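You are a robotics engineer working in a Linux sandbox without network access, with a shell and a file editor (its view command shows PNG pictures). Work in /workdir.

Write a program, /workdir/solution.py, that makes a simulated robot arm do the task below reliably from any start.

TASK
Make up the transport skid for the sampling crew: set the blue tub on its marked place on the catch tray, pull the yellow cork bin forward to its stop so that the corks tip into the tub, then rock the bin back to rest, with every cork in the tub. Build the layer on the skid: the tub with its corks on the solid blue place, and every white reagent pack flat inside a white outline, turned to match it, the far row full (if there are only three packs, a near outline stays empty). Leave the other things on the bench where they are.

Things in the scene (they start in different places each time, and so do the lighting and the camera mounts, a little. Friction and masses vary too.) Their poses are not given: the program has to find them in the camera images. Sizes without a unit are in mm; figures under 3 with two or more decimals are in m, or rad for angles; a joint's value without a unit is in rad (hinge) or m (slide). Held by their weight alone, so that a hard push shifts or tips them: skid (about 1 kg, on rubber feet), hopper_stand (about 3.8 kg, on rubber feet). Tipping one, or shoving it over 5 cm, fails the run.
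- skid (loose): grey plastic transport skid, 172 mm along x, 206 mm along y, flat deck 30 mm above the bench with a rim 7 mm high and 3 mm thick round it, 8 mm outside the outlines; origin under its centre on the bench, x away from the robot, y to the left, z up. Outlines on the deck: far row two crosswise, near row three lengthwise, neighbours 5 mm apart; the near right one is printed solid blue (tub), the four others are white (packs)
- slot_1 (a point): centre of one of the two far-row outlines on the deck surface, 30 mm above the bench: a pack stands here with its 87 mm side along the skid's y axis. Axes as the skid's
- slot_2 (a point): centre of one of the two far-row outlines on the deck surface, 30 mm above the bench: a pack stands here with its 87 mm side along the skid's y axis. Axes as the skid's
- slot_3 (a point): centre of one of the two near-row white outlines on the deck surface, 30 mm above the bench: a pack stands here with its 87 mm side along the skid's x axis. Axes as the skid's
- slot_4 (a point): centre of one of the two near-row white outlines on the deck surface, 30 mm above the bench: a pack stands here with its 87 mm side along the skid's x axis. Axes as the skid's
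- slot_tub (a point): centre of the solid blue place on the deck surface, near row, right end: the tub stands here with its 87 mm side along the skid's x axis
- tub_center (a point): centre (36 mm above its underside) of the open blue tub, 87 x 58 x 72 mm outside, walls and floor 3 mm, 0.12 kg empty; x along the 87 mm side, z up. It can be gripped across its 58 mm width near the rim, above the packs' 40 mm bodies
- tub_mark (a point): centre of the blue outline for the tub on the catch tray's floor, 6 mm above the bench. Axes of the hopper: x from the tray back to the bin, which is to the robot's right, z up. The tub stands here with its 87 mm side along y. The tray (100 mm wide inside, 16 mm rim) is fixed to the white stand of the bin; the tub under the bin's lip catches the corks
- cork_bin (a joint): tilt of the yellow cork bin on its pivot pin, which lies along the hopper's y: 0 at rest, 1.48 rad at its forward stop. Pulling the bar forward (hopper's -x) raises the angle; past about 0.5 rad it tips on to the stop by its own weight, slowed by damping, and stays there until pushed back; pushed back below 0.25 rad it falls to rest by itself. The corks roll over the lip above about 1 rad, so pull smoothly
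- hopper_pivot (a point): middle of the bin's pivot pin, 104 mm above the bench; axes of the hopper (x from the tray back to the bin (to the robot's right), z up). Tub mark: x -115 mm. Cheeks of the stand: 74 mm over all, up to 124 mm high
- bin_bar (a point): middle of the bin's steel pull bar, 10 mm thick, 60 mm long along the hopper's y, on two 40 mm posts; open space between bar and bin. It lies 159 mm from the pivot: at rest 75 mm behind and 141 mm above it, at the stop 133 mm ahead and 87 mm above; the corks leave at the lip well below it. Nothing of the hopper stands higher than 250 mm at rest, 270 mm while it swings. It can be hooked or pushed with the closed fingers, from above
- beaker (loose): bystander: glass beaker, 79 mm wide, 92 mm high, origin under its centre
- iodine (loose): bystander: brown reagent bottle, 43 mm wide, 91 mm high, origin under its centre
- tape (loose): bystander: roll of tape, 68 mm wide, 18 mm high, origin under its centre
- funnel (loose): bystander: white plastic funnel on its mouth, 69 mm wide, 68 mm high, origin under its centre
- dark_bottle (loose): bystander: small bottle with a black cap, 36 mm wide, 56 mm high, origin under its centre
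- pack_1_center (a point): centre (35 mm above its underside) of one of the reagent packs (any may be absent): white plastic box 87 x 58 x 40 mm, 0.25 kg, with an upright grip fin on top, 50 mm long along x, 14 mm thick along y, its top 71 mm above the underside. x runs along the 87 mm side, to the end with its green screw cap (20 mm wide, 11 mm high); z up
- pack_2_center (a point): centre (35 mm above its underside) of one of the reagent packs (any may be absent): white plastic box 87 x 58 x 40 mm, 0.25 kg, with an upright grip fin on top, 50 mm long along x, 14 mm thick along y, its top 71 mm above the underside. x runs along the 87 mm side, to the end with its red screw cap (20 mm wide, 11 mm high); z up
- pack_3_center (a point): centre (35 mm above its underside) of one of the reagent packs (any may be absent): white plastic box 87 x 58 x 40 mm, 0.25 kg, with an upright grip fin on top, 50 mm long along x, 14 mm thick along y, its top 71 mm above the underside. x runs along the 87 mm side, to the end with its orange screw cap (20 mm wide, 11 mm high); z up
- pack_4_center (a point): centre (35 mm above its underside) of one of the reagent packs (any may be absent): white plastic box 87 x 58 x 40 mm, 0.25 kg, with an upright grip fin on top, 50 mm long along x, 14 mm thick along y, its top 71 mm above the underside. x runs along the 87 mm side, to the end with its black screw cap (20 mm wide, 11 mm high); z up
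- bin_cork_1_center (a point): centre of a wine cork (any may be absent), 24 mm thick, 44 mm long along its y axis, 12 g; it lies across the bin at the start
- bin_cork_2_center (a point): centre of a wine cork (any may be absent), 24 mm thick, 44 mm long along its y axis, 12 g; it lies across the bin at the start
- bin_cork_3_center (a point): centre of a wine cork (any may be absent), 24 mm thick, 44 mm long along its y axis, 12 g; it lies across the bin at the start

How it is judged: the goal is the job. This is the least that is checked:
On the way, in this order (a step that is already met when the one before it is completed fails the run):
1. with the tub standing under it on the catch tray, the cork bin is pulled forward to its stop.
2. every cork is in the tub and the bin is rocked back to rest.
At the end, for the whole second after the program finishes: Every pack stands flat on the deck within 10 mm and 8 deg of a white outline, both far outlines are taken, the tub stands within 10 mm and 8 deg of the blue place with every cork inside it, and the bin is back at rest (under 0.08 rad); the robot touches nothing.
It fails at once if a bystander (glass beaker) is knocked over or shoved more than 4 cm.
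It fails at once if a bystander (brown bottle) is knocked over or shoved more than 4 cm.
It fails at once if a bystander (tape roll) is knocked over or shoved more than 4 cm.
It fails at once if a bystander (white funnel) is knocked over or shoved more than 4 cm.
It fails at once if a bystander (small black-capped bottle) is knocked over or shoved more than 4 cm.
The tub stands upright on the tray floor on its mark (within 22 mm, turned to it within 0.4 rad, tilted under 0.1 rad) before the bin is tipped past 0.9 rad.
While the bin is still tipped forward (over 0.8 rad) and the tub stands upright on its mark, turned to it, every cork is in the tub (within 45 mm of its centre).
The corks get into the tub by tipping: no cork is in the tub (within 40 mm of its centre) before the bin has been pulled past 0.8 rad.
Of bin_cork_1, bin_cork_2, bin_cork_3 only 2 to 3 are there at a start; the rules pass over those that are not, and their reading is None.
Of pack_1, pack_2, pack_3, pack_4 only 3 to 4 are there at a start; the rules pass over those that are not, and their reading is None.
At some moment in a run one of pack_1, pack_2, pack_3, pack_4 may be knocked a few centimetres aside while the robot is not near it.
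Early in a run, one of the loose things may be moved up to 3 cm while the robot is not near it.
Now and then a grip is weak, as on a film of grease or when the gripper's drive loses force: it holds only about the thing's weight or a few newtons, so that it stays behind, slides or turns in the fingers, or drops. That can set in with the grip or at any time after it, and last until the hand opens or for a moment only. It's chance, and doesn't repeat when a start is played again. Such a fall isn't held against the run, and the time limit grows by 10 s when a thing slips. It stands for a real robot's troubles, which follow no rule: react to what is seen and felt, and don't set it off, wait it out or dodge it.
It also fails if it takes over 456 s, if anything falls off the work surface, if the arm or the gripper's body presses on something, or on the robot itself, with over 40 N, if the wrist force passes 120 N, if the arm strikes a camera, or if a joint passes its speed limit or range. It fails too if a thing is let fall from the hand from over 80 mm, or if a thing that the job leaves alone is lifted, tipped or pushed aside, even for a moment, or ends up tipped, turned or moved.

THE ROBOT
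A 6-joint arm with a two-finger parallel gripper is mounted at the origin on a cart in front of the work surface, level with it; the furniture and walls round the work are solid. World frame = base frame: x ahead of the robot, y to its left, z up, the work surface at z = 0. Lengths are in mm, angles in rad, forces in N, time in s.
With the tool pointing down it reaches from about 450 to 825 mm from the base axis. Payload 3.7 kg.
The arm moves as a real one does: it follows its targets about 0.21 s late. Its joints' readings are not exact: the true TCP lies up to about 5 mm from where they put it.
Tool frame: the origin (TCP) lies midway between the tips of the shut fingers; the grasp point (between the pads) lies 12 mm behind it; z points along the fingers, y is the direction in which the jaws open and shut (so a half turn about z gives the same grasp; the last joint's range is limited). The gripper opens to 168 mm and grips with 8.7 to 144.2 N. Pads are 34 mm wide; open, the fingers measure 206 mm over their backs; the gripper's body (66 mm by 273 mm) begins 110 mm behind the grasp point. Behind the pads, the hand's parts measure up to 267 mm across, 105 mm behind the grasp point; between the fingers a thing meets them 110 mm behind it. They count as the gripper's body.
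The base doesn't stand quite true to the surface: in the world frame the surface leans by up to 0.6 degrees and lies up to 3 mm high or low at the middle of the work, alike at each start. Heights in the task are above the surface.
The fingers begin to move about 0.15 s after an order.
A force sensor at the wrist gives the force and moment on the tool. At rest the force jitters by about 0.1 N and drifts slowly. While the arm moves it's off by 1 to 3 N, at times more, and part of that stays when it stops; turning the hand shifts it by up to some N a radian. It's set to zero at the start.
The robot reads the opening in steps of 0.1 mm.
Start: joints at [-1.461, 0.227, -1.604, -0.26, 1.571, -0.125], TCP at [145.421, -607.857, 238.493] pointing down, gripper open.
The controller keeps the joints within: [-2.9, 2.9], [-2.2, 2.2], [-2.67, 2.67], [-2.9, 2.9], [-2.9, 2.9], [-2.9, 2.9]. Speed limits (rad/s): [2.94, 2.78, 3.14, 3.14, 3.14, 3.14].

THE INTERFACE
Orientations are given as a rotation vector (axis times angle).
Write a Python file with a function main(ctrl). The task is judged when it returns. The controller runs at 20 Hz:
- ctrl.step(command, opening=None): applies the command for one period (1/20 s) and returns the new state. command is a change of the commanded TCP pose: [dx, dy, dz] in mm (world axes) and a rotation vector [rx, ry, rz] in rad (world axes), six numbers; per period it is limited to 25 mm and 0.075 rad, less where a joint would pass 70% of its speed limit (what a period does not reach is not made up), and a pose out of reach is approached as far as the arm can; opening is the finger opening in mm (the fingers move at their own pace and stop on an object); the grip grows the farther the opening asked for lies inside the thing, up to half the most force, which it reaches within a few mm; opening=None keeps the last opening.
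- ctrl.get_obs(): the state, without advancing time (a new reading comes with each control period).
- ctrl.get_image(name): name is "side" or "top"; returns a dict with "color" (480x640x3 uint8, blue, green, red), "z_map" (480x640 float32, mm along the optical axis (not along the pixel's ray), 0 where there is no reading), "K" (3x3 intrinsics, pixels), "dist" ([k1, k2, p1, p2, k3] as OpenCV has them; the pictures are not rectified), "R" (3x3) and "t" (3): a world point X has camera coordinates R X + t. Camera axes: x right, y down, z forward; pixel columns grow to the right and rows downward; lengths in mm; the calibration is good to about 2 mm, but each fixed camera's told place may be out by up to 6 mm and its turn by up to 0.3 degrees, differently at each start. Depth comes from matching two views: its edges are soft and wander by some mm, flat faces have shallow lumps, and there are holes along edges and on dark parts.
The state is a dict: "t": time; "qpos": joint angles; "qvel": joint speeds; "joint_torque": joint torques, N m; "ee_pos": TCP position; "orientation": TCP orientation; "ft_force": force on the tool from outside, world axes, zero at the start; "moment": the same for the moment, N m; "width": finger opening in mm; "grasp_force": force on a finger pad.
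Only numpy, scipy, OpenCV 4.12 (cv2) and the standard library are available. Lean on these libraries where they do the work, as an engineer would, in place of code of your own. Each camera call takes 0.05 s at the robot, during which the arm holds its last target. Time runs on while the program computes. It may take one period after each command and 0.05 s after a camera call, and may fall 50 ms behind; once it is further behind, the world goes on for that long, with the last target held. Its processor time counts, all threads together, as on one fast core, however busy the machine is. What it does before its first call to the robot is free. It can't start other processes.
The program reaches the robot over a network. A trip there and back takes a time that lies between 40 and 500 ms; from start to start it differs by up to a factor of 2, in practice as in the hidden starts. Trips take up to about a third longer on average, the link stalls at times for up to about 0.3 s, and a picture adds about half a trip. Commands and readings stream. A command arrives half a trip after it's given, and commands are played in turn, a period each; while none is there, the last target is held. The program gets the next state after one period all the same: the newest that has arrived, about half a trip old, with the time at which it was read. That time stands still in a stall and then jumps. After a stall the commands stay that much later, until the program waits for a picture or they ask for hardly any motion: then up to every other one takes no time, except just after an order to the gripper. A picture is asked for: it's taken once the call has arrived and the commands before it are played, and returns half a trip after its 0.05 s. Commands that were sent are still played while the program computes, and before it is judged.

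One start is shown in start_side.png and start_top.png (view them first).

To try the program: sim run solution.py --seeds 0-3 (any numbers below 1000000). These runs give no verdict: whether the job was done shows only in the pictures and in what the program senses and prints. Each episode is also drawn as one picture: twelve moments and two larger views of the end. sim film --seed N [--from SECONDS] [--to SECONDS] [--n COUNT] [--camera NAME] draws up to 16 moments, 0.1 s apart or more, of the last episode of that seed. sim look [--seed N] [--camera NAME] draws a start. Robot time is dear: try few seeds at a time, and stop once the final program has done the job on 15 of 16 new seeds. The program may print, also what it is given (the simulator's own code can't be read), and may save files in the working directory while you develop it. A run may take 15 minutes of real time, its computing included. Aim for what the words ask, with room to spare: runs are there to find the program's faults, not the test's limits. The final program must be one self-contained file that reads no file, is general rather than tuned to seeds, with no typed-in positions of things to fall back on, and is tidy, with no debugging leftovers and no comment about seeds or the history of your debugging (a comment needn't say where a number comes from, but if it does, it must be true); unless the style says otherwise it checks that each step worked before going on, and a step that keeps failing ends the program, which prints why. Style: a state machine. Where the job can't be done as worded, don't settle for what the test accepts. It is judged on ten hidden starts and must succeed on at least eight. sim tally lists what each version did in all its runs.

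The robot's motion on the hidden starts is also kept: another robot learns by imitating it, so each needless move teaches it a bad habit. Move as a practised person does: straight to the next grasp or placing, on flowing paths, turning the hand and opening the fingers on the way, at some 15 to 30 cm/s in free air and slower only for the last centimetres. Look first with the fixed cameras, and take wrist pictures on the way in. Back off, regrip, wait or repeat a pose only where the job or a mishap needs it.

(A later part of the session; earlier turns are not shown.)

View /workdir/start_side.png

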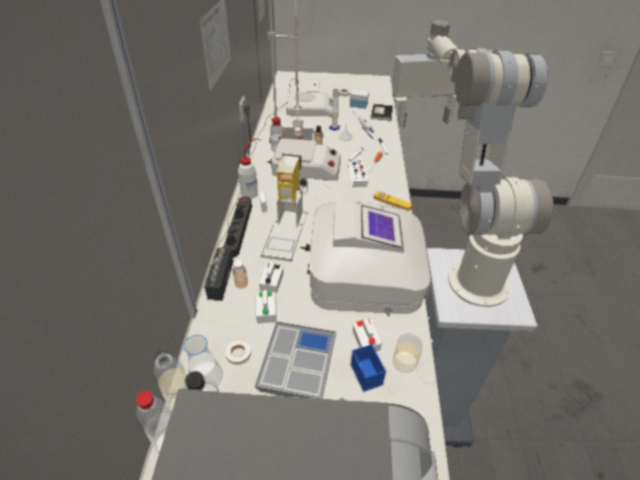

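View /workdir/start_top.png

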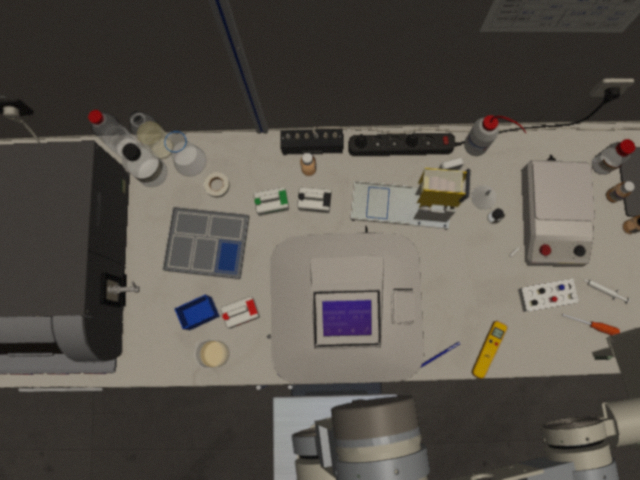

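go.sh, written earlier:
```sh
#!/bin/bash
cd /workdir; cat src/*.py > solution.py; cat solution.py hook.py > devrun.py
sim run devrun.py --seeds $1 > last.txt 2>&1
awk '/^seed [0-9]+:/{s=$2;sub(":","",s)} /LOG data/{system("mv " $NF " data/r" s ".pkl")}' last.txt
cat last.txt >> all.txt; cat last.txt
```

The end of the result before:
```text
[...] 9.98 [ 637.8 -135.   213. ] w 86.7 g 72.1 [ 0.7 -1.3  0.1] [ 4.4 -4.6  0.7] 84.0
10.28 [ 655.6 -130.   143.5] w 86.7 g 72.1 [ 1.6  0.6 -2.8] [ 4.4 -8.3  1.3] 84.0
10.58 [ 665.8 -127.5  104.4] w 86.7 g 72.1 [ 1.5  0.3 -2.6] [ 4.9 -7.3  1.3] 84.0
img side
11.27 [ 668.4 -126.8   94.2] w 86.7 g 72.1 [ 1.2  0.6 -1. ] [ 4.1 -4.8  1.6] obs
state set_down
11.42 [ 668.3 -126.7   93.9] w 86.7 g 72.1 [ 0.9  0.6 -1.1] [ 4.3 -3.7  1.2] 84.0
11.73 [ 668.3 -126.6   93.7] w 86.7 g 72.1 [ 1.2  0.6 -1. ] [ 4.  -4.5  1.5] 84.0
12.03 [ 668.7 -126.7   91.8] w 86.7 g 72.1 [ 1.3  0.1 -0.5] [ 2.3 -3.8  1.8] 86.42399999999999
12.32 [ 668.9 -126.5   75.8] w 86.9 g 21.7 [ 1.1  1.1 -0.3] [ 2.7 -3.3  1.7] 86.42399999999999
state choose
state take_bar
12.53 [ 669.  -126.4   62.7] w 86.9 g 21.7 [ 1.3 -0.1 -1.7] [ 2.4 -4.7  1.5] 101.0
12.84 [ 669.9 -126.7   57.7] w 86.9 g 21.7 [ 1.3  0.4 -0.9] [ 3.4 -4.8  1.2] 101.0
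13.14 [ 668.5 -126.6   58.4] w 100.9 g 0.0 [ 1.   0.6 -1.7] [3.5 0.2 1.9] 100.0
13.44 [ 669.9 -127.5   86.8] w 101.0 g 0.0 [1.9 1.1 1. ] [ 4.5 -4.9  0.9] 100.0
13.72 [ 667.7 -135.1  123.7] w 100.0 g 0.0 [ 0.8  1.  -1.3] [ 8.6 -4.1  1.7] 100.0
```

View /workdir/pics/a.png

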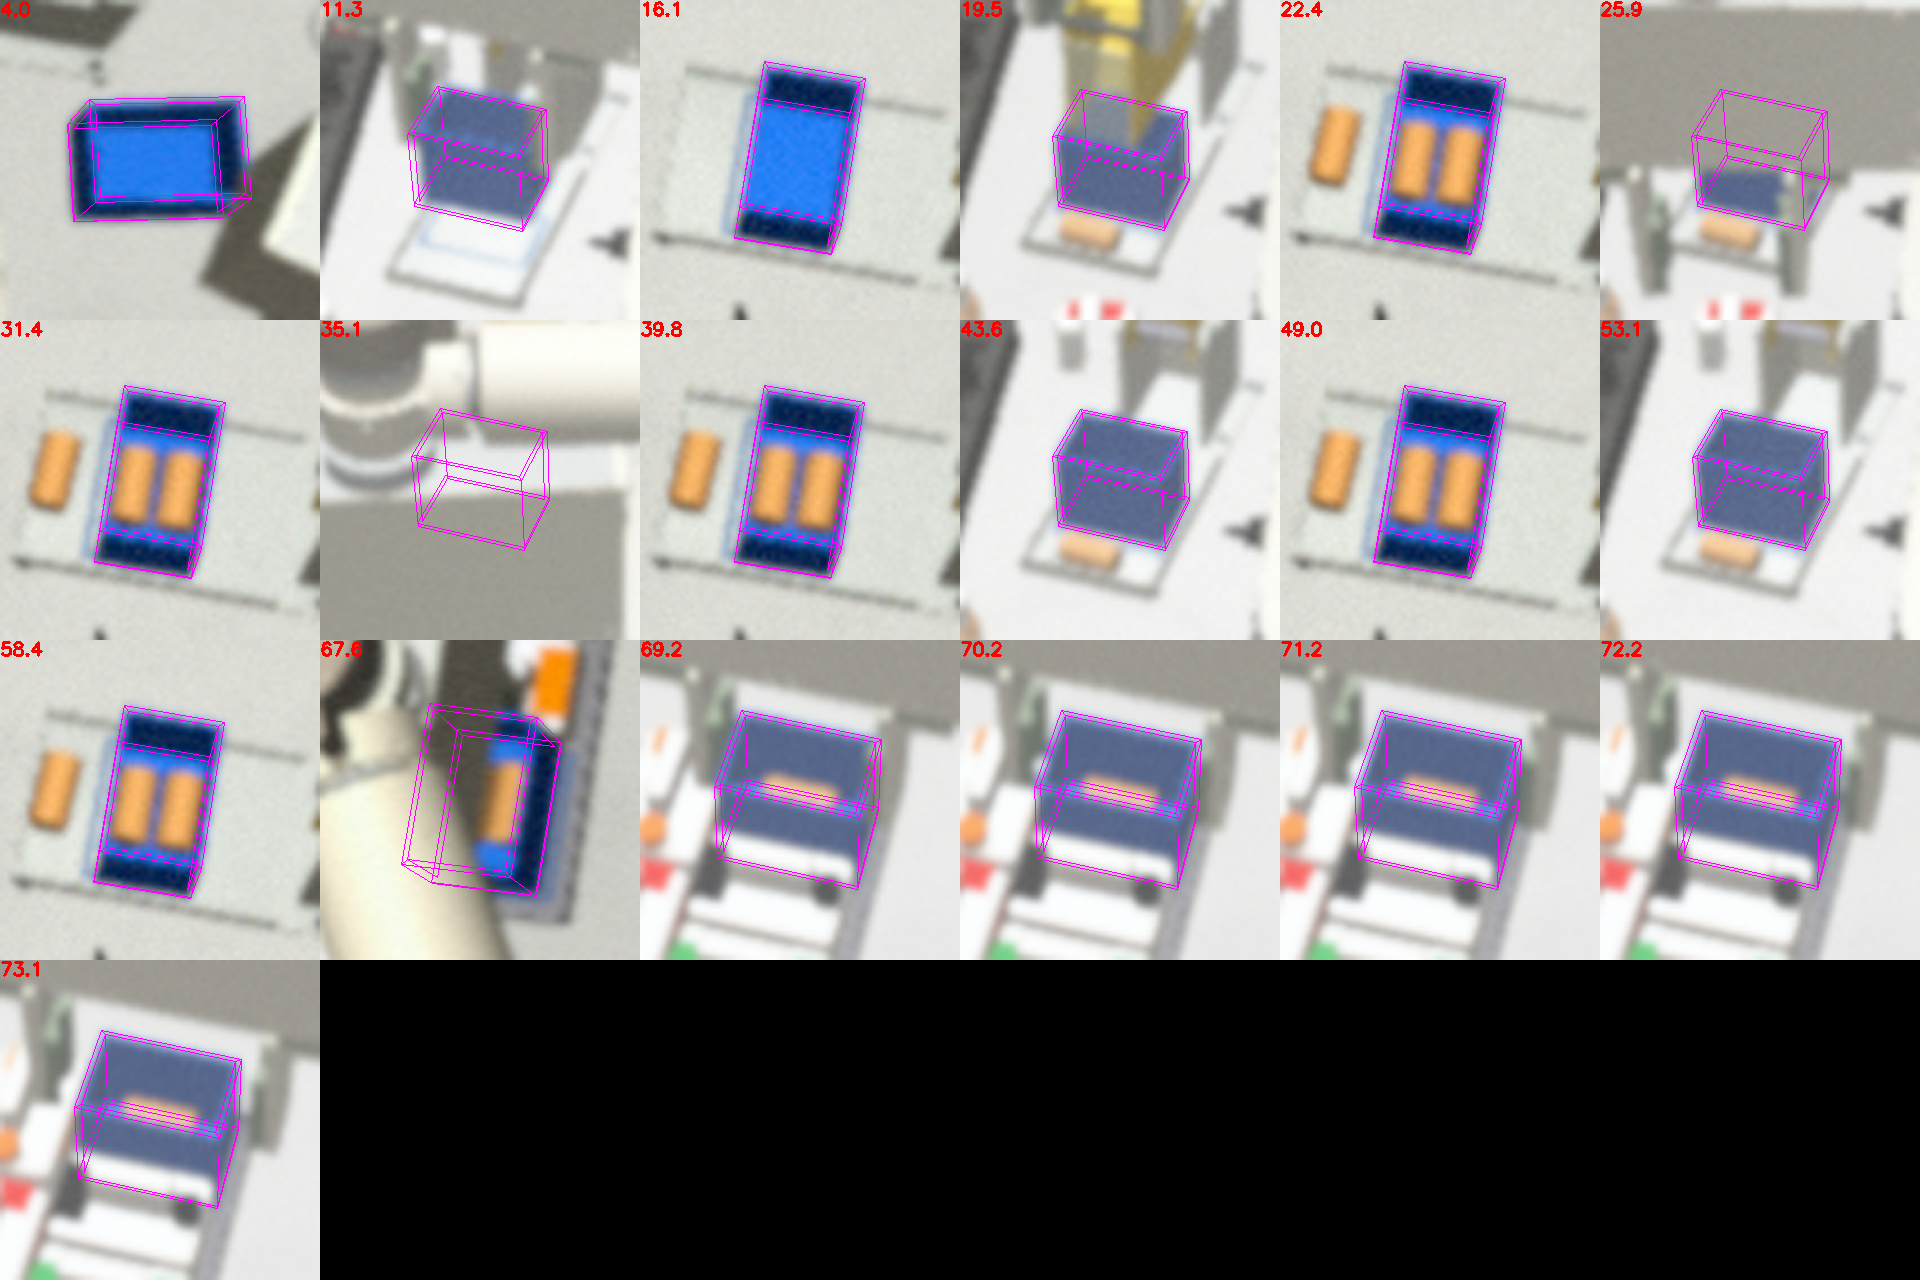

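```bash
cd /workdir && wc -l src/* && cat go.sh && cat src/g_job.py
```

```bash
cd /workdir && cat src/e_scene.py
```

```bash
cd /workdir && cat src/d_things.py src/b_shapes.py
```

```bash
cd /workdir && cat src/a_geom.py src/c_vision.py
```

```bash
cd /workdir && cat src/f_motion.py hook.py; cat ed.py replay.py dev.py
```

```text
  105 src/a_geom.py
  120 src/b_shapes.py
  331 src/c_vision.py
  210 src/d_things.py
  216 src/e_scene.py
  174 src/f_motion.py
  439 src/g_job.py
 1595 total
#!/bin/bash
cd /workdir; cat src/*.py > solution.py; cat solution.py hook.py > devrun.py
sim run devrun.py --seeds $1 > last.txt 2>&1
awk '/^seed [0-9]+:/{s=$2;sub(":","",s)} /LOG data/{system("mv " $NF " data/r" s ".pkl")}' last.txt
cat last.txt >> all.txt; cat last.txt
# --------------------------------------------------------------------------------------
# Choosing how to take a thing to a place
# --------------------------------------------------------------------------------------

class Transfer:
    """One thing, one grip and one place; place() gives the place's pose as it is now best known."""

    def __init__(self, thing, grip, place, turn, approach_opening, release_opening):
        self.thing, self.grip, self.place, self.turn = thing, grip, place, turn
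        self.approach_opening, self.release_opening = approach_opening, release_opening
        self.in_hand = np.linalg.inv(grip.tool)
        self.rise = 0.0         # how much higher than meant the fingers took hold

    def points(self):
        """The hand and its load, in the tool frame."""
        load = np.vstack([self.thing.shape.vertices, self.thing.probes])
        return np.vstack([hand_points(self.grip.width), apply(self.in_hand, load)])

    def tool_at_pick(self):
        return self.thing.pose @ self.grip.tool

    def tool_at_place(self):
        return raised(self.place() @ self.turn @ self.grip.tool, self.rise)


def room_for_hand(heights, tool, openings):
    """The widest of the openings at which the hand fits and a cost for how tight it is, or None."""
    if tool[2, 2] > -0.6 or abs(tool[2, 1]) > 0.42:
        return None
    body = heights.clearance(apply(tool, body_points(openings[0])))
    if body < 2:
        return None
    for opening in openings:
        fingers = heights.clearance(apply(tool, finger_points(opening)))
        if fingers >= 8 or (opening == openings[-1] and fingers >= 0):
            return opening, 0.04 * max(12 - body, 0) ** 2 + 0.1 * max(4 - fingers, 0)
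    return None


def plan_transfer(scene, start, thing, grips, places, rank_cost):
    """The grip and place with room at both ends that lean and turn the hand least; None if there is none."""
    heights = scene.height_map(without=thing)
    targets = [place() for place in places]
    best, least = None, np.inf
    for grip in sorted(grips, key=lambda grip: grip.cost):
        if grip.cost >= least:
            break
        at_pick = thing.pose @ grip.tool
        gaps = (60, 36, 24, 14, 6) if grip.width == FIN_THICKNESS else (36, 24, 14, 6)
        pick = room_for_hand(heights, at_pick, grip.width + np.array(gaps))
        if pick is None:
            continue
        pick_cost = grip.cost + pick[1] + 0.6 * turning(start, at_pick)
        for (rank, target), turn in product(enumerate(targets), pose(rotvec=[(0, 0, 0), (0, 0, np.pi)])):
            if pick_cost + rank * rank_cost >= least:
                break
            at_place = target @ turn @ grip.tool
            drop = room_for_hand(heights, at_place, grip.width + np.array((14, 9, 5)))
            cost = pick_cost + rank * rank_cost + drop[1] + 0.6 * turning(at_pick, at_place) if drop else np.inf
            if cost < least:
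                transfer = Transfer(thing, grip, places[rank], turn, pick[0], drop[0])
                if (plan_arch(start, at_pick, hand_points(pick[0]), heights) is not None
                        and plan_arch(at_pick, at_place, transfer.points(), heights) is not None):
                    best, least = transfer, cost
    return best


def plan_set_aside(scene, start, thing, grips):
    """Stand a thing on a clear part of the bench. One that is upside down is first turned on its side."""
    rest = pose((0, 0, WIDTH / 2), (np.pi / 2, 0, 0)) if tilt_of(thing.pose) > 1.9 else pose()
    places = [partial(np.matmul, spot, rest) for spot in scene.free_spots(thing)]
    return plan_transfer(scene, start, thing, grips, places, 0.1)


# --------------------------------------------------------------------------------------
# The job, as a state machine: each state is a method that returns the next state
# --------------------------------------------------------------------------------------

FINGER_SPEED, FINGER_DELAY, ARM_DELAY = 130.0, 0.15, 0.25
SQUEEZE = 3.0               # how far inside a thing the fingers are sent to carry it
LIGHT_SQUEEZE = 0.3         # the same, from the opening as read, for a grip that slides before it jams
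GRIP_TIMEOUT = 1.1          # for the news of a grip to come back over the network
FIRM_GRIP = 45.0            # N
OBSTRUCTED = 6.0            # N, upward on the wrist
HOVER = PACK_BODY - 3       # a load pauses this far over its place: just between its neighbours
MAX_TRIES = 6


class Job:
    def __init__(self, ctrl):
        self.calibration = Calibration()
        self.robot = Robot(ctrl, self.calibration)
        self.scene = self.transfer = None
        self.views, self.confirmed = [], set()      # the latest look's pictures, and the things seen in them
        self.step, self.doubtful = "finding the things", []
        self.failures, self.picks = Counter(), Counter()
        self.approached = None                      # the thing just looked at from close by
        self.poured = self.looked_in_vain = False

    def run(self):
        state = self.survey
        while state:
            try:
                state = state()
            except StepFailed as failure:
                print(f"Trouble with {self.step}: {failure}.")
                self.failures[self.step] += 1
                if self.failures[self.step] >= MAX_TRIES:
                    print(f"Stopped: {self.step} keeps failing.")
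                    return
                state = failure.then or self.recover

    # ---- sensing

    def look(self, needed, held=None, camera=None):
        """Take the picture that best shows the needed things, and the other one only if that isn't enough."""
        scene = self.scene
        names = sorted(CAMERAS, key=lambda name: (
            name != camera, -round(sum(scene.exposure(name, thing, self.robot.q) for thing in needed), 1)))
        tray_covered = scene.support(scene.tub.pose[:3, 3]) == TRAY_FLOOR
        watched = [thing for thing in scene.things if thing is not held and not (thing is scene.hopper and tray_covered)]
        self.views, self.confirmed = [], set()
        for name in names:
            missing = [thing for thing in needed if thing in watched and thing not in self.confirmed
                       and scene.exposure(name, thing, self.robot.q) > 0.5]
            if self.views and not missing and not any(thing.lost for thing in watched):
                break
            self.views.append(self.robot.picture(name))
            self.calibration.see_hand(self.views[-1])
            for thing in watched:
                if thing not in self.confirmed and scene.update(thing, self.views):
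                    self.confirmed.add(thing)
        if not any(thing.lost for thing in scene.things):
            scene.see_clutter(self.views)
            for view in self.views:
                if self.poured and view.name == "top":
                    scene.see_corks(view)

    def holds(self, width, force=0.0):
        """Whether something of this width keeps the fingers apart, with at least this force."""
        state = self.robot.state
        return state["grasp_force"] >= force and -2 < state["width"] - width < 3

    # ---- deciding

    def mark(self):
        return self.scene.hopper.pose @ level_pose(0, 0, TRAY_FLOOR, np.pi / 2)

    def tub_mouth(self):
        return self.scene.tub.pose @ pose((0, 0, TUB_HEIGHT - 2))

    def stands_in(self, thing, slot):
        return self.scene.stands_at(thing, self.scene.skid.pose @ slot)

    def free_slots(self, slots):
        return [slot for slot in slots if not any(self.stands_in(pack, slot) for pack in self.scene.packs)]

    def pack_errands(self):
        """The packs still to be placed, each with its possible places: any astray on the skid, then right to left."""
        scene = self.scene
        free_far = self.free_slots(FAR_SLOTS)
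        free = free_far or self.free_slots(NEAR_SLOTS if len(scene.packs) == len(PACK_SLOTS) else NEAR_SLOTS[::-1])
        loose = [pack for pack in scene.packs if not any(self.stands_in(pack, slot) for slot in PACK_SLOTS)]
        if free_far and not loose:
            loose = [pack for pack in scene.packs if any(self.stands_in(pack, slot) for slot in NEAR_SLOTS)]
        errands = []
        for pack in sorted(loose, key=lambda pack: (pack.pose[2, 3] < 8, np.arctan2(*pack.pose[1::-1, 3]))):
            own = [slot for slot in self.free_slots(PACK_SLOTS) if distance(pack.pose, scene.skid.pose @ slot) < 25]
            errands.append((pack, "the skid", [partial(scene.roomiest, pack, slot) for slot in own + free]))
        return errands

    def errands(self):
        """What may be moved next, in order of preference: (thing, name of the goal, places)."""
        scene, tub = self.scene, self.scene.tub
        if not self.poured:
            # A pack goes before the tub if the hand passes it anyway, or if it crowds the tub's ends.
            first = [errand for errand in self.pack_errands()
                     if errand[0].pose[1, 3] < scene.hopper.pose[1, 3] or tub.is_blocked_by(errand[0])]
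            return first + [(tub, "the tray", [self.mark])] + self.pack_errands()
        errands = self.pack_errands()
        if not errands and not self.stands_in(tub, TUB_SLOT):
            errands = [(tub, "the skid", [partial(scene.roomiest, tub, TUB_SLOT)])]
        if tilt_of(tub.pose) < 0.2:
            errands = [(cork, "the tub", [self.tub_mouth]) for cork in scene.stray_corks] + errands
        return errands

    # ---- moving

    def arch(self, target, points, **options):
        arch = plan_arch(self.robot.tool, target, points, self.scene.height_map(**options),
                         finger_points(self.robot.opening))
        if arch is None:
            raise StepFailed("there is no free path")
        return arch

    def reach(self, path, opening, close_to=None):
        """Take the empty hand along a path. The fingers are set on the way, and shut as the arm comes to rest."""
        robot = self.robot
        frames = pace(path, 90, 150 if close_to is None else 40)
        settling = ARM_DELAY if close_to is None else ARM_DELAY + 0.25
        frames = np.concatenate([frames, np.repeat(frames[-1:], round(settling / PERIOD), axis=0)])
        clear = np.maximum.accumulate(frames[:, 2, 3] > min(frames[0, 2, 3] + 40, frames[:, 2, 3].max() - 1))
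        openings = np.where(clear, opening, robot.opening)
        if close_to is not None:
            openings[-round((FINGER_DELAY + 0.1 + (opening - close_to) / FINGER_SPEED) / PERIOD):] = close_to
        self.confirmed = set()
        robot.follow(frames, openings)

    def stand_back(self, things, margin):
        """Take the hand to the nearest place from which the top camera sees all round the things."""
        robot, view, start = self.robot, self.scene.first_views["top"], self.robot.tool
        around = grid(np.linspace(-margin, margin, 5), np.linspace(-margin, margin, 5), [PACK_BODY])
        pixels = view.index(view.project(np.vstack([thing.pose[:3, 3] + around for thing in things]))[0])
        targets = pose(grid(np.arange(420, 661, 40), np.arange(-400, 401, 40), (170, 280)),
                       (0, 0, yaw_of(start))) @ pose(rotvec=(np.pi, 0, 0))
        heights, points = self.scene.height_map(), hand_points(robot.opening)
        targets = targets[heights.lift_needed(apply(targets, points)) < -HEADROOM]
        for target in sorted(targets, key=partial(distance, start)):
            q = inverse_kinematics(target)
            if np.isfinite(q).all() and not robot_mask(view, q, 0)[pixels].any():
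                arch = plan_arch(start, target, points, heights)
                if arch is not None:
                    self.reach(arch, robot.opening)
                    return

    def bar_tool(self, angle):
        """The tool pose that holds the bar by its ends, with the pads clear of the bin."""
        hopper, yaw = self.scene.hopper, yaw_of(self.robot.tool)
        tip = hopper.bar(angle) + hopper.pose[:3, :3] @ (6, 0, -9)
        return pose(tip, (0, 0, yaw + wrap(yaw_of(hopper.pose) - yaw, np.pi))) @ pose(rotvec=(np.pi, 0, 0))

    def swing(self, angle, speed):
        """Lead the bar along its arc, giving way to any force across it."""
        robot, hopper = self.robot, self.scene.hopper
        give = (robot.tool - self.bar_tool(hopper.angle))[:3, 3] + robot.sag
        for now in hopper.angle + (angle - hopper.angle) * ease(max(abs(angle - hopper.angle) / speed, 0.5)):
            along = hopper.bin_pose(now)[:3, :3] @ np.cross(BAR, (0, 1, 0)) / np.linalg.norm(BAR)
            force = robot.state["ft_force"]
            give = np.clip(give + 0.006 * (force - along * (force @ along)), -3, 3)
            robot.follow(pose(give) @ self.bar_tool(now)[None])

    # ---- states

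    def survey(self):
        self.views = [self.robot.picture(name) for name in CAMERAS]
        scene = Scene(self.views, self.calibration)
        if not scene.complete:
            raise StepFailed("the skid, the hopper, the tub and three packs are not all in sight", then=self.survey)
        self.scene = scene
        return self.choose

    def choose(self):
        """Work out from the scene what is to be done next."""
        scene, start = self.scene, self.robot.tool
        if any(thing.lost for thing in scene.things):
            return self.recover
        if self.poured and scene.corks_in_bin:
            self.step, self.poured = "tipping the bin", False
            raise StepFailed("a cork is still in the bin")
        if scene.hopper.angle > 0 or (not self.poured and scene.stands_at(scene.tub, self.mark())):
            self.step, self.doubtful = "tipping the bin", [scene.tub]
            return self.take_bar
        errands = self.errands()
        if not errands:
            self.step, self.doubtful = "checking the layer", [scene.tub] + scene.packs
            return self.inspect
        for thing, goal, places in errands:
            if thing not in scene.stray_corks:
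                places = [place for place in places if scene.gaps(thing, place()[None]).min() > 0.5]
            self.transfer = plan_transfer(scene, start, thing, thing.GRIPS, places, 2.0)
            if self.transfer:
                break
        else:
            thing, goal, _ = errands[0]
            self.transfer = plan_set_aside(scene, start, thing, thing.BODY_GRIPS + thing.GRIPS)
        self.step = f"taking the {thing.name} to {goal}"
        self.doubtful = [thing] if thing in scene.things else [scene.tub]
        if self.transfer is None:
            raise StepFailed("there is no room for the hand")
        # Packs get knocked about, and the first look may be stale: then the thing is looked at on the way in.
        sure = thing in scene.stray_corks or (thing is scene.tub and (self.poured or thing in self.confirmed))
        return self.pick if sure or self.approached is thing else self.approach

    def approach(self):
        """Go as far along the way to the thing as leaves it in view, and see whether it is still there."""
        transfer, thing = self.transfer, self.transfer.thing
        arch = self.arch(transfer.tool_at_pick(), hand_points(transfer.approach_opening))
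        joints = self.calibration.joints(arch)
        last = next((index for index in range(len(arch) - 2, 1, -2)
                     if max(self.scene.exposure(name, thing, joints[index]) for name in CAMERAS) > 0.85), None)
        if last is None:
            return self.recover
        self.reach(arch[:last + 1], transfer.approach_opening)
        self.look([thing])
        self.approached = thing
        return self.choose if thing in self.confirmed else self.recover

    def pick(self):
        transfer, opening = self.transfer, self.transfer.approach_opening
        self.approached = None
        self.picks[self.step] += 1
        if self.picks[self.step] > MAX_TRIES:
            raise StepFailed("it does not stay in its place")
        self.reach(self.arch(transfer.tool_at_pick(), hand_points(opening)), opening, transfer.grip.width - SQUEEZE)
        return self.check_grip

    def check_grip(self):
        """Lift only with a firm hold; a weak one is taken afresh."""
        robot, transfer, width = self.robot, self.transfer, self.transfer.grip.width
        if not robot.wait_for(lambda: self.holds(width, FIRM_GRIP), GRIP_TIMEOUT):
            if self.holds(width, 1):
                raise StepFailed("the grip is weak", then=self.regrip)
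            raise StepFailed("the fingers did not close on it")
        transfer.rise = robot.sag[2]
        target = transfer.tool_at_place()
        nearly_there = distance(robot.tool, target) < 25 and turning(robot.tool, target) < 0.3
        return self.shift if nearly_there and tilt_of(transfer.thing.pose) < 0.03 else self.carry

    def regrip(self):
        width = self.transfer.grip.width
        self.robot.hold(0.3, min(self.transfer.approach_opening, width + 20))
        self.robot.hold(0.5, width - SQUEEZE)
        return self.check_grip

    def shift(self):
        """Slip a thing that is only a little out of place across to it."""
        start, end = self.robot.tool, raised(self.transfer.tool_at_place(), 3)
        self.robot.follow(pace(np.array([start, raised(start, 3), end, end]), 20, 20))
        return self.set_down

    def carry(self):
        robot, scene, transfer, thing = self.robot, self.scene, self.transfer, self.transfer.thing
        arch = self.arch(raised(transfer.tool_at_place(), HOVER), transfer.points(), without=thing)
        arrived = robot.follow(pace(arch, 50, 35), alarm=lambda: not self.holds(transfer.grip.width))
        if arrived:
            robot.hold(ARM_DELAY)
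            thing.pose = robot.tool @ transfer.in_hand
            self.look([], held=thing, camera="side" if transfer.place == self.mark else "top")
        if not (arrived and self.holds(transfer.grip.width)):
            spot = robot.state["ee_pos"]
            thing.pose, thing.lost = level_pose(*spot[:2], scene.support(spot), yaw_of(thing.pose)), True
            raise StepFailed("it slipped from the fingers")
        return self.back_out if robot.state["ft_force"][2] > OBSTRUCTED else self.set_down

    def back_out(self):
        """Something is in the load's way: stand the load aside, so that the scene can be looked at."""
        robot, thing = self.robot, self.transfer.thing
        print(f"Trouble with {self.step}: its place is obstructed.")
        self.picks[self.step] += 1
        thing.pose = raised(thing.pose, 50)
        above = raised(robot.tool, 50)
        transfer = plan_set_aside(self.scene, above, thing, [self.transfer.grip])
        if transfer is None or self.picks[self.step] > MAX_TRIES:
            thing.lost = True
            raise StepFailed("there is nowhere else to put it")
        robot.follow(pace(np.array([robot.tool, above]), 50, 150))
        self.transfer = transfer
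        return self.carry

    def set_down(self):
        """Lower the load, easing the grip in case it hangs lower than thought, and let go."""
        robot, transfer = self.robot, self.transfer
        start, end = robot.tool, transfer.tool_at_place()
        shares = ease(0.3 + distance(start, end) / 75)
        frames = blend(start, end, shares)
        low = frames[:, 2, 3] - end[2, 3] < 20
        robot.follow(frames, np.where(low, robot.state["width"] - LIGHT_SQUEEZE, robot.opening))
        robot.hold(0.15)
        robot.hold(0.1, transfer.release_opening)
        transfer.thing.pose = transfer.place() @ transfer.turn
        if transfer.place == self.tub_mouth:
            self.scene.stray_corks = [cork for cork in self.scene.stray_corks if cork is not transfer.thing]
        return self.choose

    def take_bar(self):
        robot, scene, opening = self.robot, self.scene, BAR_LENGTH + 30
        self.reach(self.arch(self.bar_tool(scene.hopper.angle), hand_points(opening)), opening, BAR_LENGTH - 2)
        self.look([scene.tub])
        if not robot.wait_for(lambda: self.holds(BAR_LENGTH - 0.5, 5), GRIP_TIMEOUT):
            raise StepFailed("the fingers did not get hold of the bar")
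        if self.poured:
            return self.rock_back
        if scene.hopper.angle == 0 and not (scene.tub in self.confirmed and scene.stands_at(scene.tub, self.mark())):
            raise StepFailed("the tub is not on its mark")
        return self.pull

    def pull(self):
        hopper = self.scene.hopper
        self.swing(BIN_STOP, 0.6)
        self.robot.hold(ARM_DELAY)
        self.look([], held=self.scene.tub, camera="side")
        if hopper.see_angle(self.views) < BIN_STOP:
            raise StepFailed("the bin did not reach its stop")
        self.poured, self.scene.corks_in_bin = True, False
        if not self.holds(BAR_LENGTH - 0.5, 2):
            raise StepFailed("the bar slipped from the fingers")
        return self.rock_back

    def rock_back(self):
        self.swing(0.0, 0.8)
        self.robot.hold(ARM_DELAY, BAR_LENGTH + 30)
        self.look([self.scene.tub], camera="top")
        if self.scene.hopper.see_angle(self.views) > 0:
            raise StepFailed("the bin did not come back to rest")
        return self.choose

    def recover(self):
        """Let go, and find what is in doubt; the arm moves aside only if it hides something."""
        robot, scene = self.robot, self.scene
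        if robot.opening < robot.state["width"] + 1:
            robot.hold(ARM_DELAY, min(robot.state["width"] + 6, 160))
        doubtful = [thing for thing in scene.things if thing.lost or thing in self.doubtful]
        if not self.looked_in_vain:
            self.look(doubtful)
        if self.looked_in_vain or not self.confirmed.issuperset(doubtful):
            self.stand_back(doubtful, 130 if self.looked_in_vain else 60)
            self.look(doubtful)
        missing = [thing.name for thing in doubtful if thing not in self.confirmed]
        self.looked_in_vain = bool(missing)
        if missing:
            raise StepFailed("can't find the " + " or the ".join(missing))
        self.approached, self.doubtful = self.doubtful[0] if self.doubtful else None, []
        return self.choose

    def inspect(self):
        """Withdraw, and check the whole layer from above."""
        layer = [self.scene.tub] + self.scene.packs
        self.stand_back(layer, 45)
        self.look(layer, camera="top")
        if not self.confirmed.issuperset(layer):
            raise StepFailed("not all of it can be seen")
        if self.errands() or self.scene.corks_in_bin:
            return self.choose
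        print("The skid is made up.")
        return None


def main(ctrl):
    Job(ctrl).run()
```

```text
# --------------------------------------------------------------------------------------
# The scene: where the things are, and what stands in the hand's way
# --------------------------------------------------------------------------------------

def robot_mask(view, q, margin):
    """The pixels of a view's camera that the arm and the gripper's body cover at the joint angles q."""
    shoulder, elbow, forearm_end, link_start, wrist = arm_chain(q)
    outward = (link_start - forearm_end) / WRIST_OFFSET
    tool = forward_kinematics(q)
    links = [((0, 0, 0), shoulder, 130), (shoulder + 80 * outward, elbow + 80 * outward, 130),
             (elbow, forearm_end, 50), (forearm_end - 30 * outward, link_start - 30 * outward, 68),
             (link_start, wrist, 38), (*apply(tool, [(0, 0, -360), (0, 0, -270)]), 38)]
    mask = np.zeros(view.depth.shape, np.uint8)
    for start, end, radius in links:
        pixels, depth = view.project([start, end])
        cv2.line(mask, *pixels.astype(int).tolist(), 1, int(2 * view.K[0, 0] * (radius + margin) / depth.min()))
    half = np.array(HAND_SIZE) / 2 + margin + 3
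    body = grid((-half[0], half[0]), (-half[1], half[1]), (HAND_FRONT + margin, HAND_BACK - margin))
    cv2.fillConvexPoly(mask, cv2.convexHull(view.project(apply(tool, body))[0].astype(np.int32)), 1)
    return mask > 0


class HeightMap:
    """Heights of what stands on the bench, and the same widened by several margins."""

    CELL, CORNER, SHAPE = 2.0, np.array([60.0, -800.0]), (430, 750)
    MARGINS = (0, 2, 4, 8, 12, 16, 24)
    WALL_HEIGHT, WALL_MARGIN = 320, 8           # what is too tall to pass over is passed closer by

    @classmethod
    def cells(cls, points):
        cells = ((points[..., :2] - cls.CORNER) / cls.CELL).astype(int)
        return np.clip(cells[..., 0], 0, cls.SHAPE[0] - 1), np.clip(cells[..., 1], 0, cls.SHAPE[1] - 1)

    def __init__(self, points, solids):
        heights = np.zeros(self.SHAPE, np.int16)
        np.maximum.at(heights, self.cells(points), points[:, 2].astype(np.int16))
        heights = cv2.morphologyEx(heights, cv2.MORPH_CLOSE, np.ones((3, 3)))
        faces = [face for shape, frame in solids for face in np.split(apply(frame, shape.vertices), shape.starts[1:-1])]
        drawn = np.zeros_like(heights)
        for face in sorted(faces, key=lambda corners: corners[:, 2].max()):
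            cv2.fillConvexPoly(drawn, np.column_stack(self.cells(face)[::-1]).astype(np.int32), int(face[:, 2].max()))
        self.layers = [np.maximum(heights, drawn)]
        for last, margin in zip(self.MARGINS, self.MARGINS[1:]):
            layer = self.layers[-1]
            source = layer if margin <= self.WALL_MARGIN else layer * (layer < self.WALL_HEIGHT)
            disc = cv2.getStructuringElement(cv2.MORPH_ELLIPSE, (int(2 * (margin - last) / self.CELL) + 1,) * 2)
            self.layers.append(np.maximum(layer, cv2.dilate(source, disc)))

    def clearance(self, points):
        """The room beside or under the worst placed of the points."""
        cells = self.cells(points)
        return np.max([np.minimum(margin, points[..., 2] - layer[cells])
                       for margin, layer in zip(self.MARGINS, self.layers)], axis=0).min(axis=-1)

    def lift_needed(self, points):
        """How far the points must rise to pass over everything within the widest margin."""
        return (self.layers[-1][self.cells(points)] - points[..., 2]).max(axis=-1)


class Scene:
    """Keeps the poses of the things and a cloud of everything else up to date from the pictures."""

    def __init__(self, views, calibration):
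        self.first_views = {view.name: view for view in views}
        self.skid, self.hopper, self.tub = Skid(), Hopper(), Tub()
        for view in views:
            calibration.see_bench(view)
        for thing in (self.skid, self.hopper):
            if thing.search(views[:1], lambda point: 0.0):
                calibration.see_twice(thing.shape, thing.pose, views)
        for view in views:
            calibration.see_hand(view)
        self.tub.search(views[:1], lambda point: 0.0)
        self.packs = [pack for pack in map(Pack, ("green", "red", "orange", "black"))
                      if pack.search(views[:1], lambda point: 0.0) or pack.search(views[1:], lambda point: 0.0)]
        self.things = [self.skid, self.hopper, self.tub] + self.packs
        self.clutter = np.empty((0, 3))
        self.corks_in_bin, self.stray_corks = True, []
        self.complete = len(self.packs) >= 3 and all(thing.pose is not None for thing in self.things)
        if self.complete:
            for thing in self.things:
                self.track(thing, views[:1])
            self.see_clutter(views)

    def support(self, point):
        """The height of what a thing at this point stands on."""
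        for thing, height in ((self.skid, DECK_HEIGHT), (self.hopper, TRAY_FLOOR)):
            if thing.contains([(*point[:2], height)], 1)[0]:
                return height
        return 0.0

    def solids(self, without):
        """The tub and the packs, but for one, as far as their poses are known."""
        return [(thing.shape, thing.pose) for thing in [self.tub] + self.packs if thing is not without and not thing.lost]

    def exposure(self, name, thing, q):
        """The share of a thing that the robot and the tall furnishings leave open to a camera."""
        view, points = self.first_views[name], apply(thing.pose, thing.probes)
        covered = robot_mask(view, q, 0)[view.index(view.project(points)[0])]
        return 1 - np.mean(covered | (view.seen_beyond(points) < -110))

    def track(self, thing, views):
        """Refit a thing where it was last seen. True if it is there; it is lost if it plainly isn't."""
        exposures = {view.name: self.exposure(view.name, thing, view.q) for view in views}
        views = [view for view in views if exposures[view.name] > 0.5]
        if not views:
            return False
        standing = tilt_of(thing.pose) < 1e-3
        found = fit(thing.shape, thing.pose, views, STANDING if standing else TUMBLED, self.solids(thing), blurs=(1.5, 0.0))
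        if thing.accepts(found):
            change = twist_between(thing.pose, found.pose)
            if thing.seen_clearly(found, views) or np.linalg.norm(change * (1, 1, 1, 25, 25, 25)) > 6:
                thing.pose = found.pose
        elif found.visible > 0.7 or (exposures.get("top", 0) > 0.95 and thing is not self.skid):
            thing.lost = True
        return thing.accepts(found)

    def update(self, thing, views):
        """Follow a thing in new pictures, searching the whole bench if it has moved. True if it was seen."""
        if not thing.lost and self.track(thing, views):
            return True
        if not thing.lost:
            return False
        if thing in (self.skid, self.hopper):
            return thing.search(views, lambda point: 0.0)
        solids = self.solids(thing)
        return thing.search(views, self.support, solids) or (len(views) > 1 and thing.search(views, None, solids))

    def see_clutter(self, views):
        """Add what has newly come into view and drop what the cameras now see through."""
        for view in views:
            first = self.first_views[view.name]
            depth = np.nan_to_num(view.depth)
            keep = (cv2.morphologyEx(depth, cv2.MORPH_GRADIENT, np.ones((3, 3))) < 40) & (depth > 0)
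            if view is not first:
                keep = cv2.morphologyEx((keep & (depth < first.depth - 15)).astype(np.uint8), cv2.MORPH_OPEN,
                                        np.ones((3, 3))) > 0
            points = view.points(keep & ~robot_mask(view, view.q, 30))
            points = points[np.all((points > (100, -800, 12)) & (points < (900, 700, 560)), axis=1)]
            in_hand = apply(np.linalg.inv(forward_kinematics(view.q)), points)
            points = points[~np.all(np.abs(in_hand - (0, 0, -60)) < (30, 115, 70), axis=1)]
            for thing in [self.skid, self.tub] + self.packs:
                points = points[~thing.contains(points, 14)]
            in_bin = apply(np.linalg.inv(self.hopper.pose), points) - PIVOT
            points = points[~np.all(np.abs(in_bin - (-25, 0, 80)) < (135, 45, 105), axis=1)]
            self.clutter = np.vstack([self.clutter, points])
        for view in views:
            nearest = cv2.erode(np.nan_to_num(view.depth), np.ones((3, 3)))
            pixels, depth = view.project(self.clutter)
            inside = np.all((pixels > 0) & (pixels < view.size), axis=1)
            self.clutter = self.clutter[~(inside & (nearest[view.index(pixels)] > depth + 12))]
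        cells, tops = HeightMap.cells(self.clutter), np.zeros(HeightMap.SHAPE)
        np.maximum.at(tops, cells, self.clutter[:, 2])
        self.clutter = self.clutter[self.clutter[:, 2] == tops[cells]]

    def height_map(self, without=None):
        solids = [(thing.shape, thing.pose) for thing in self.things if thing is not without]
        solids.append((STAND, self.hopper.pose))
        solids.append((BIN_WITH_BAR, self.hopper.bin_pose(self.hopper.angle)))
        points = self.clutter if without is None else self.clutter[~without.contains(self.clutter, 8)]
        return HeightMap(points, solids)

    def see_corks(self, view):
        """Note, from above, any cork that is still in the bin or lies about."""
        first = self.first_views[view.name]
        tint, full = self.hopper.cork_tint(view), self.hopper.cork_tint(first)
        if tint is not None and full is not None:
            self.corks_in_bin = np.linalg.norm(tint - full) < 4
            print('   tint %.1f'%np.linalg.norm(tint-full)) #DBG
        self.stray_corks = []
        for patch in view.blobs("orange", 50, 450):
            centre = patch.mean(axis=0, keepdims=True)
            height = self.support(centre[0])
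            if (8 < centre[0, 2] - height < 32
                    and not any(thing.contains(centre, 3)[0] for thing in [self.tub] + self.packs)
                    and first.mask("orange")[first.index(first.project(patch)[0])].mean() < 0.3):
                self.stray_corks.append(Cork(patch, height))

    def free_spots(self, thing):
        """A few clear places on the bench, near a thing, to stand it on."""
        spots = grid(np.arange(360, 720, 20), np.arange(-420, 421, 20), [0], np.arange(4) * np.pi / 4)
        frames = pose(spots[:, :3], spots[:, 3:] * (0, 0, 1))
        footprint = grid(np.linspace(-0.5, 0.5, 5) * LENGTH, np.linspace(-0.5, 0.5, 4) * WIDTH, [15])
        frames = frames[self.height_map(without=thing).lift_needed(apply(frames, footprint)) < 0]
        return frames[np.argsort(distance(frames, thing.pose))[:200:5]]

    def stands_at(self, thing, place):
        """Whether a thing stands on a place, either way round."""
        corners = np.c_[rectangle(LENGTH, WIDTH), np.zeros(4)]
        worst = min(np.linalg.norm(apply(thing.pose, corners) - apply(place, sign * corners), axis=1).max()
                    for sign in (1, -1))
        return worst < 7.5 and abs(wrap(yaw_of(thing.pose) - yaw_of(place), np.pi)) < np.radians(5)

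    def gaps(self, thing, frames):
        """The gap to each of the other packs and the tub (rows) if the thing stood at each pose (columns)."""
        corners = np.c_[rectangle(LENGTH, WIDTH), np.zeros(4)]
        result = []
        for other in [self.tub] + self.packs:
            if other is not thing:
                spots = [apply(np.linalg.inv(frames) @ other.pose, other.shape.vertices)]
                if tilt_of(other.pose) < 0.05:
                    spots.append(apply(np.linalg.inv(other.pose) @ frames, corners))
                result.append(np.max([np.maximum(s.min(axis=1), -s.max(axis=1))[:, :2] - (LENGTH / 2, WIDTH / 2)
                                      for s in spots], axis=(0, 2)))
        return np.array(result)

    def roomiest(self, thing, slot):
        """The slot's pose on the skid, eased aside by a little if a neighbour stands close."""
        shifts = grid(np.arange(-4, 4.5, 0.5), np.arange(-4, 4.5, 0.5), [0])
        shifts = shifts[np.linalg.norm(shifts, axis=1) <= 4.5]
        frames = self.skid.pose @ pose(shifts) @ slot
        cost = np.linalg.norm(shifts, axis=1) + 2 * np.sum(np.maximum(4.5 - self.gaps(thing, frames), 0) ** 2, axis=0)
        return frames[cost.argmin()]
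```

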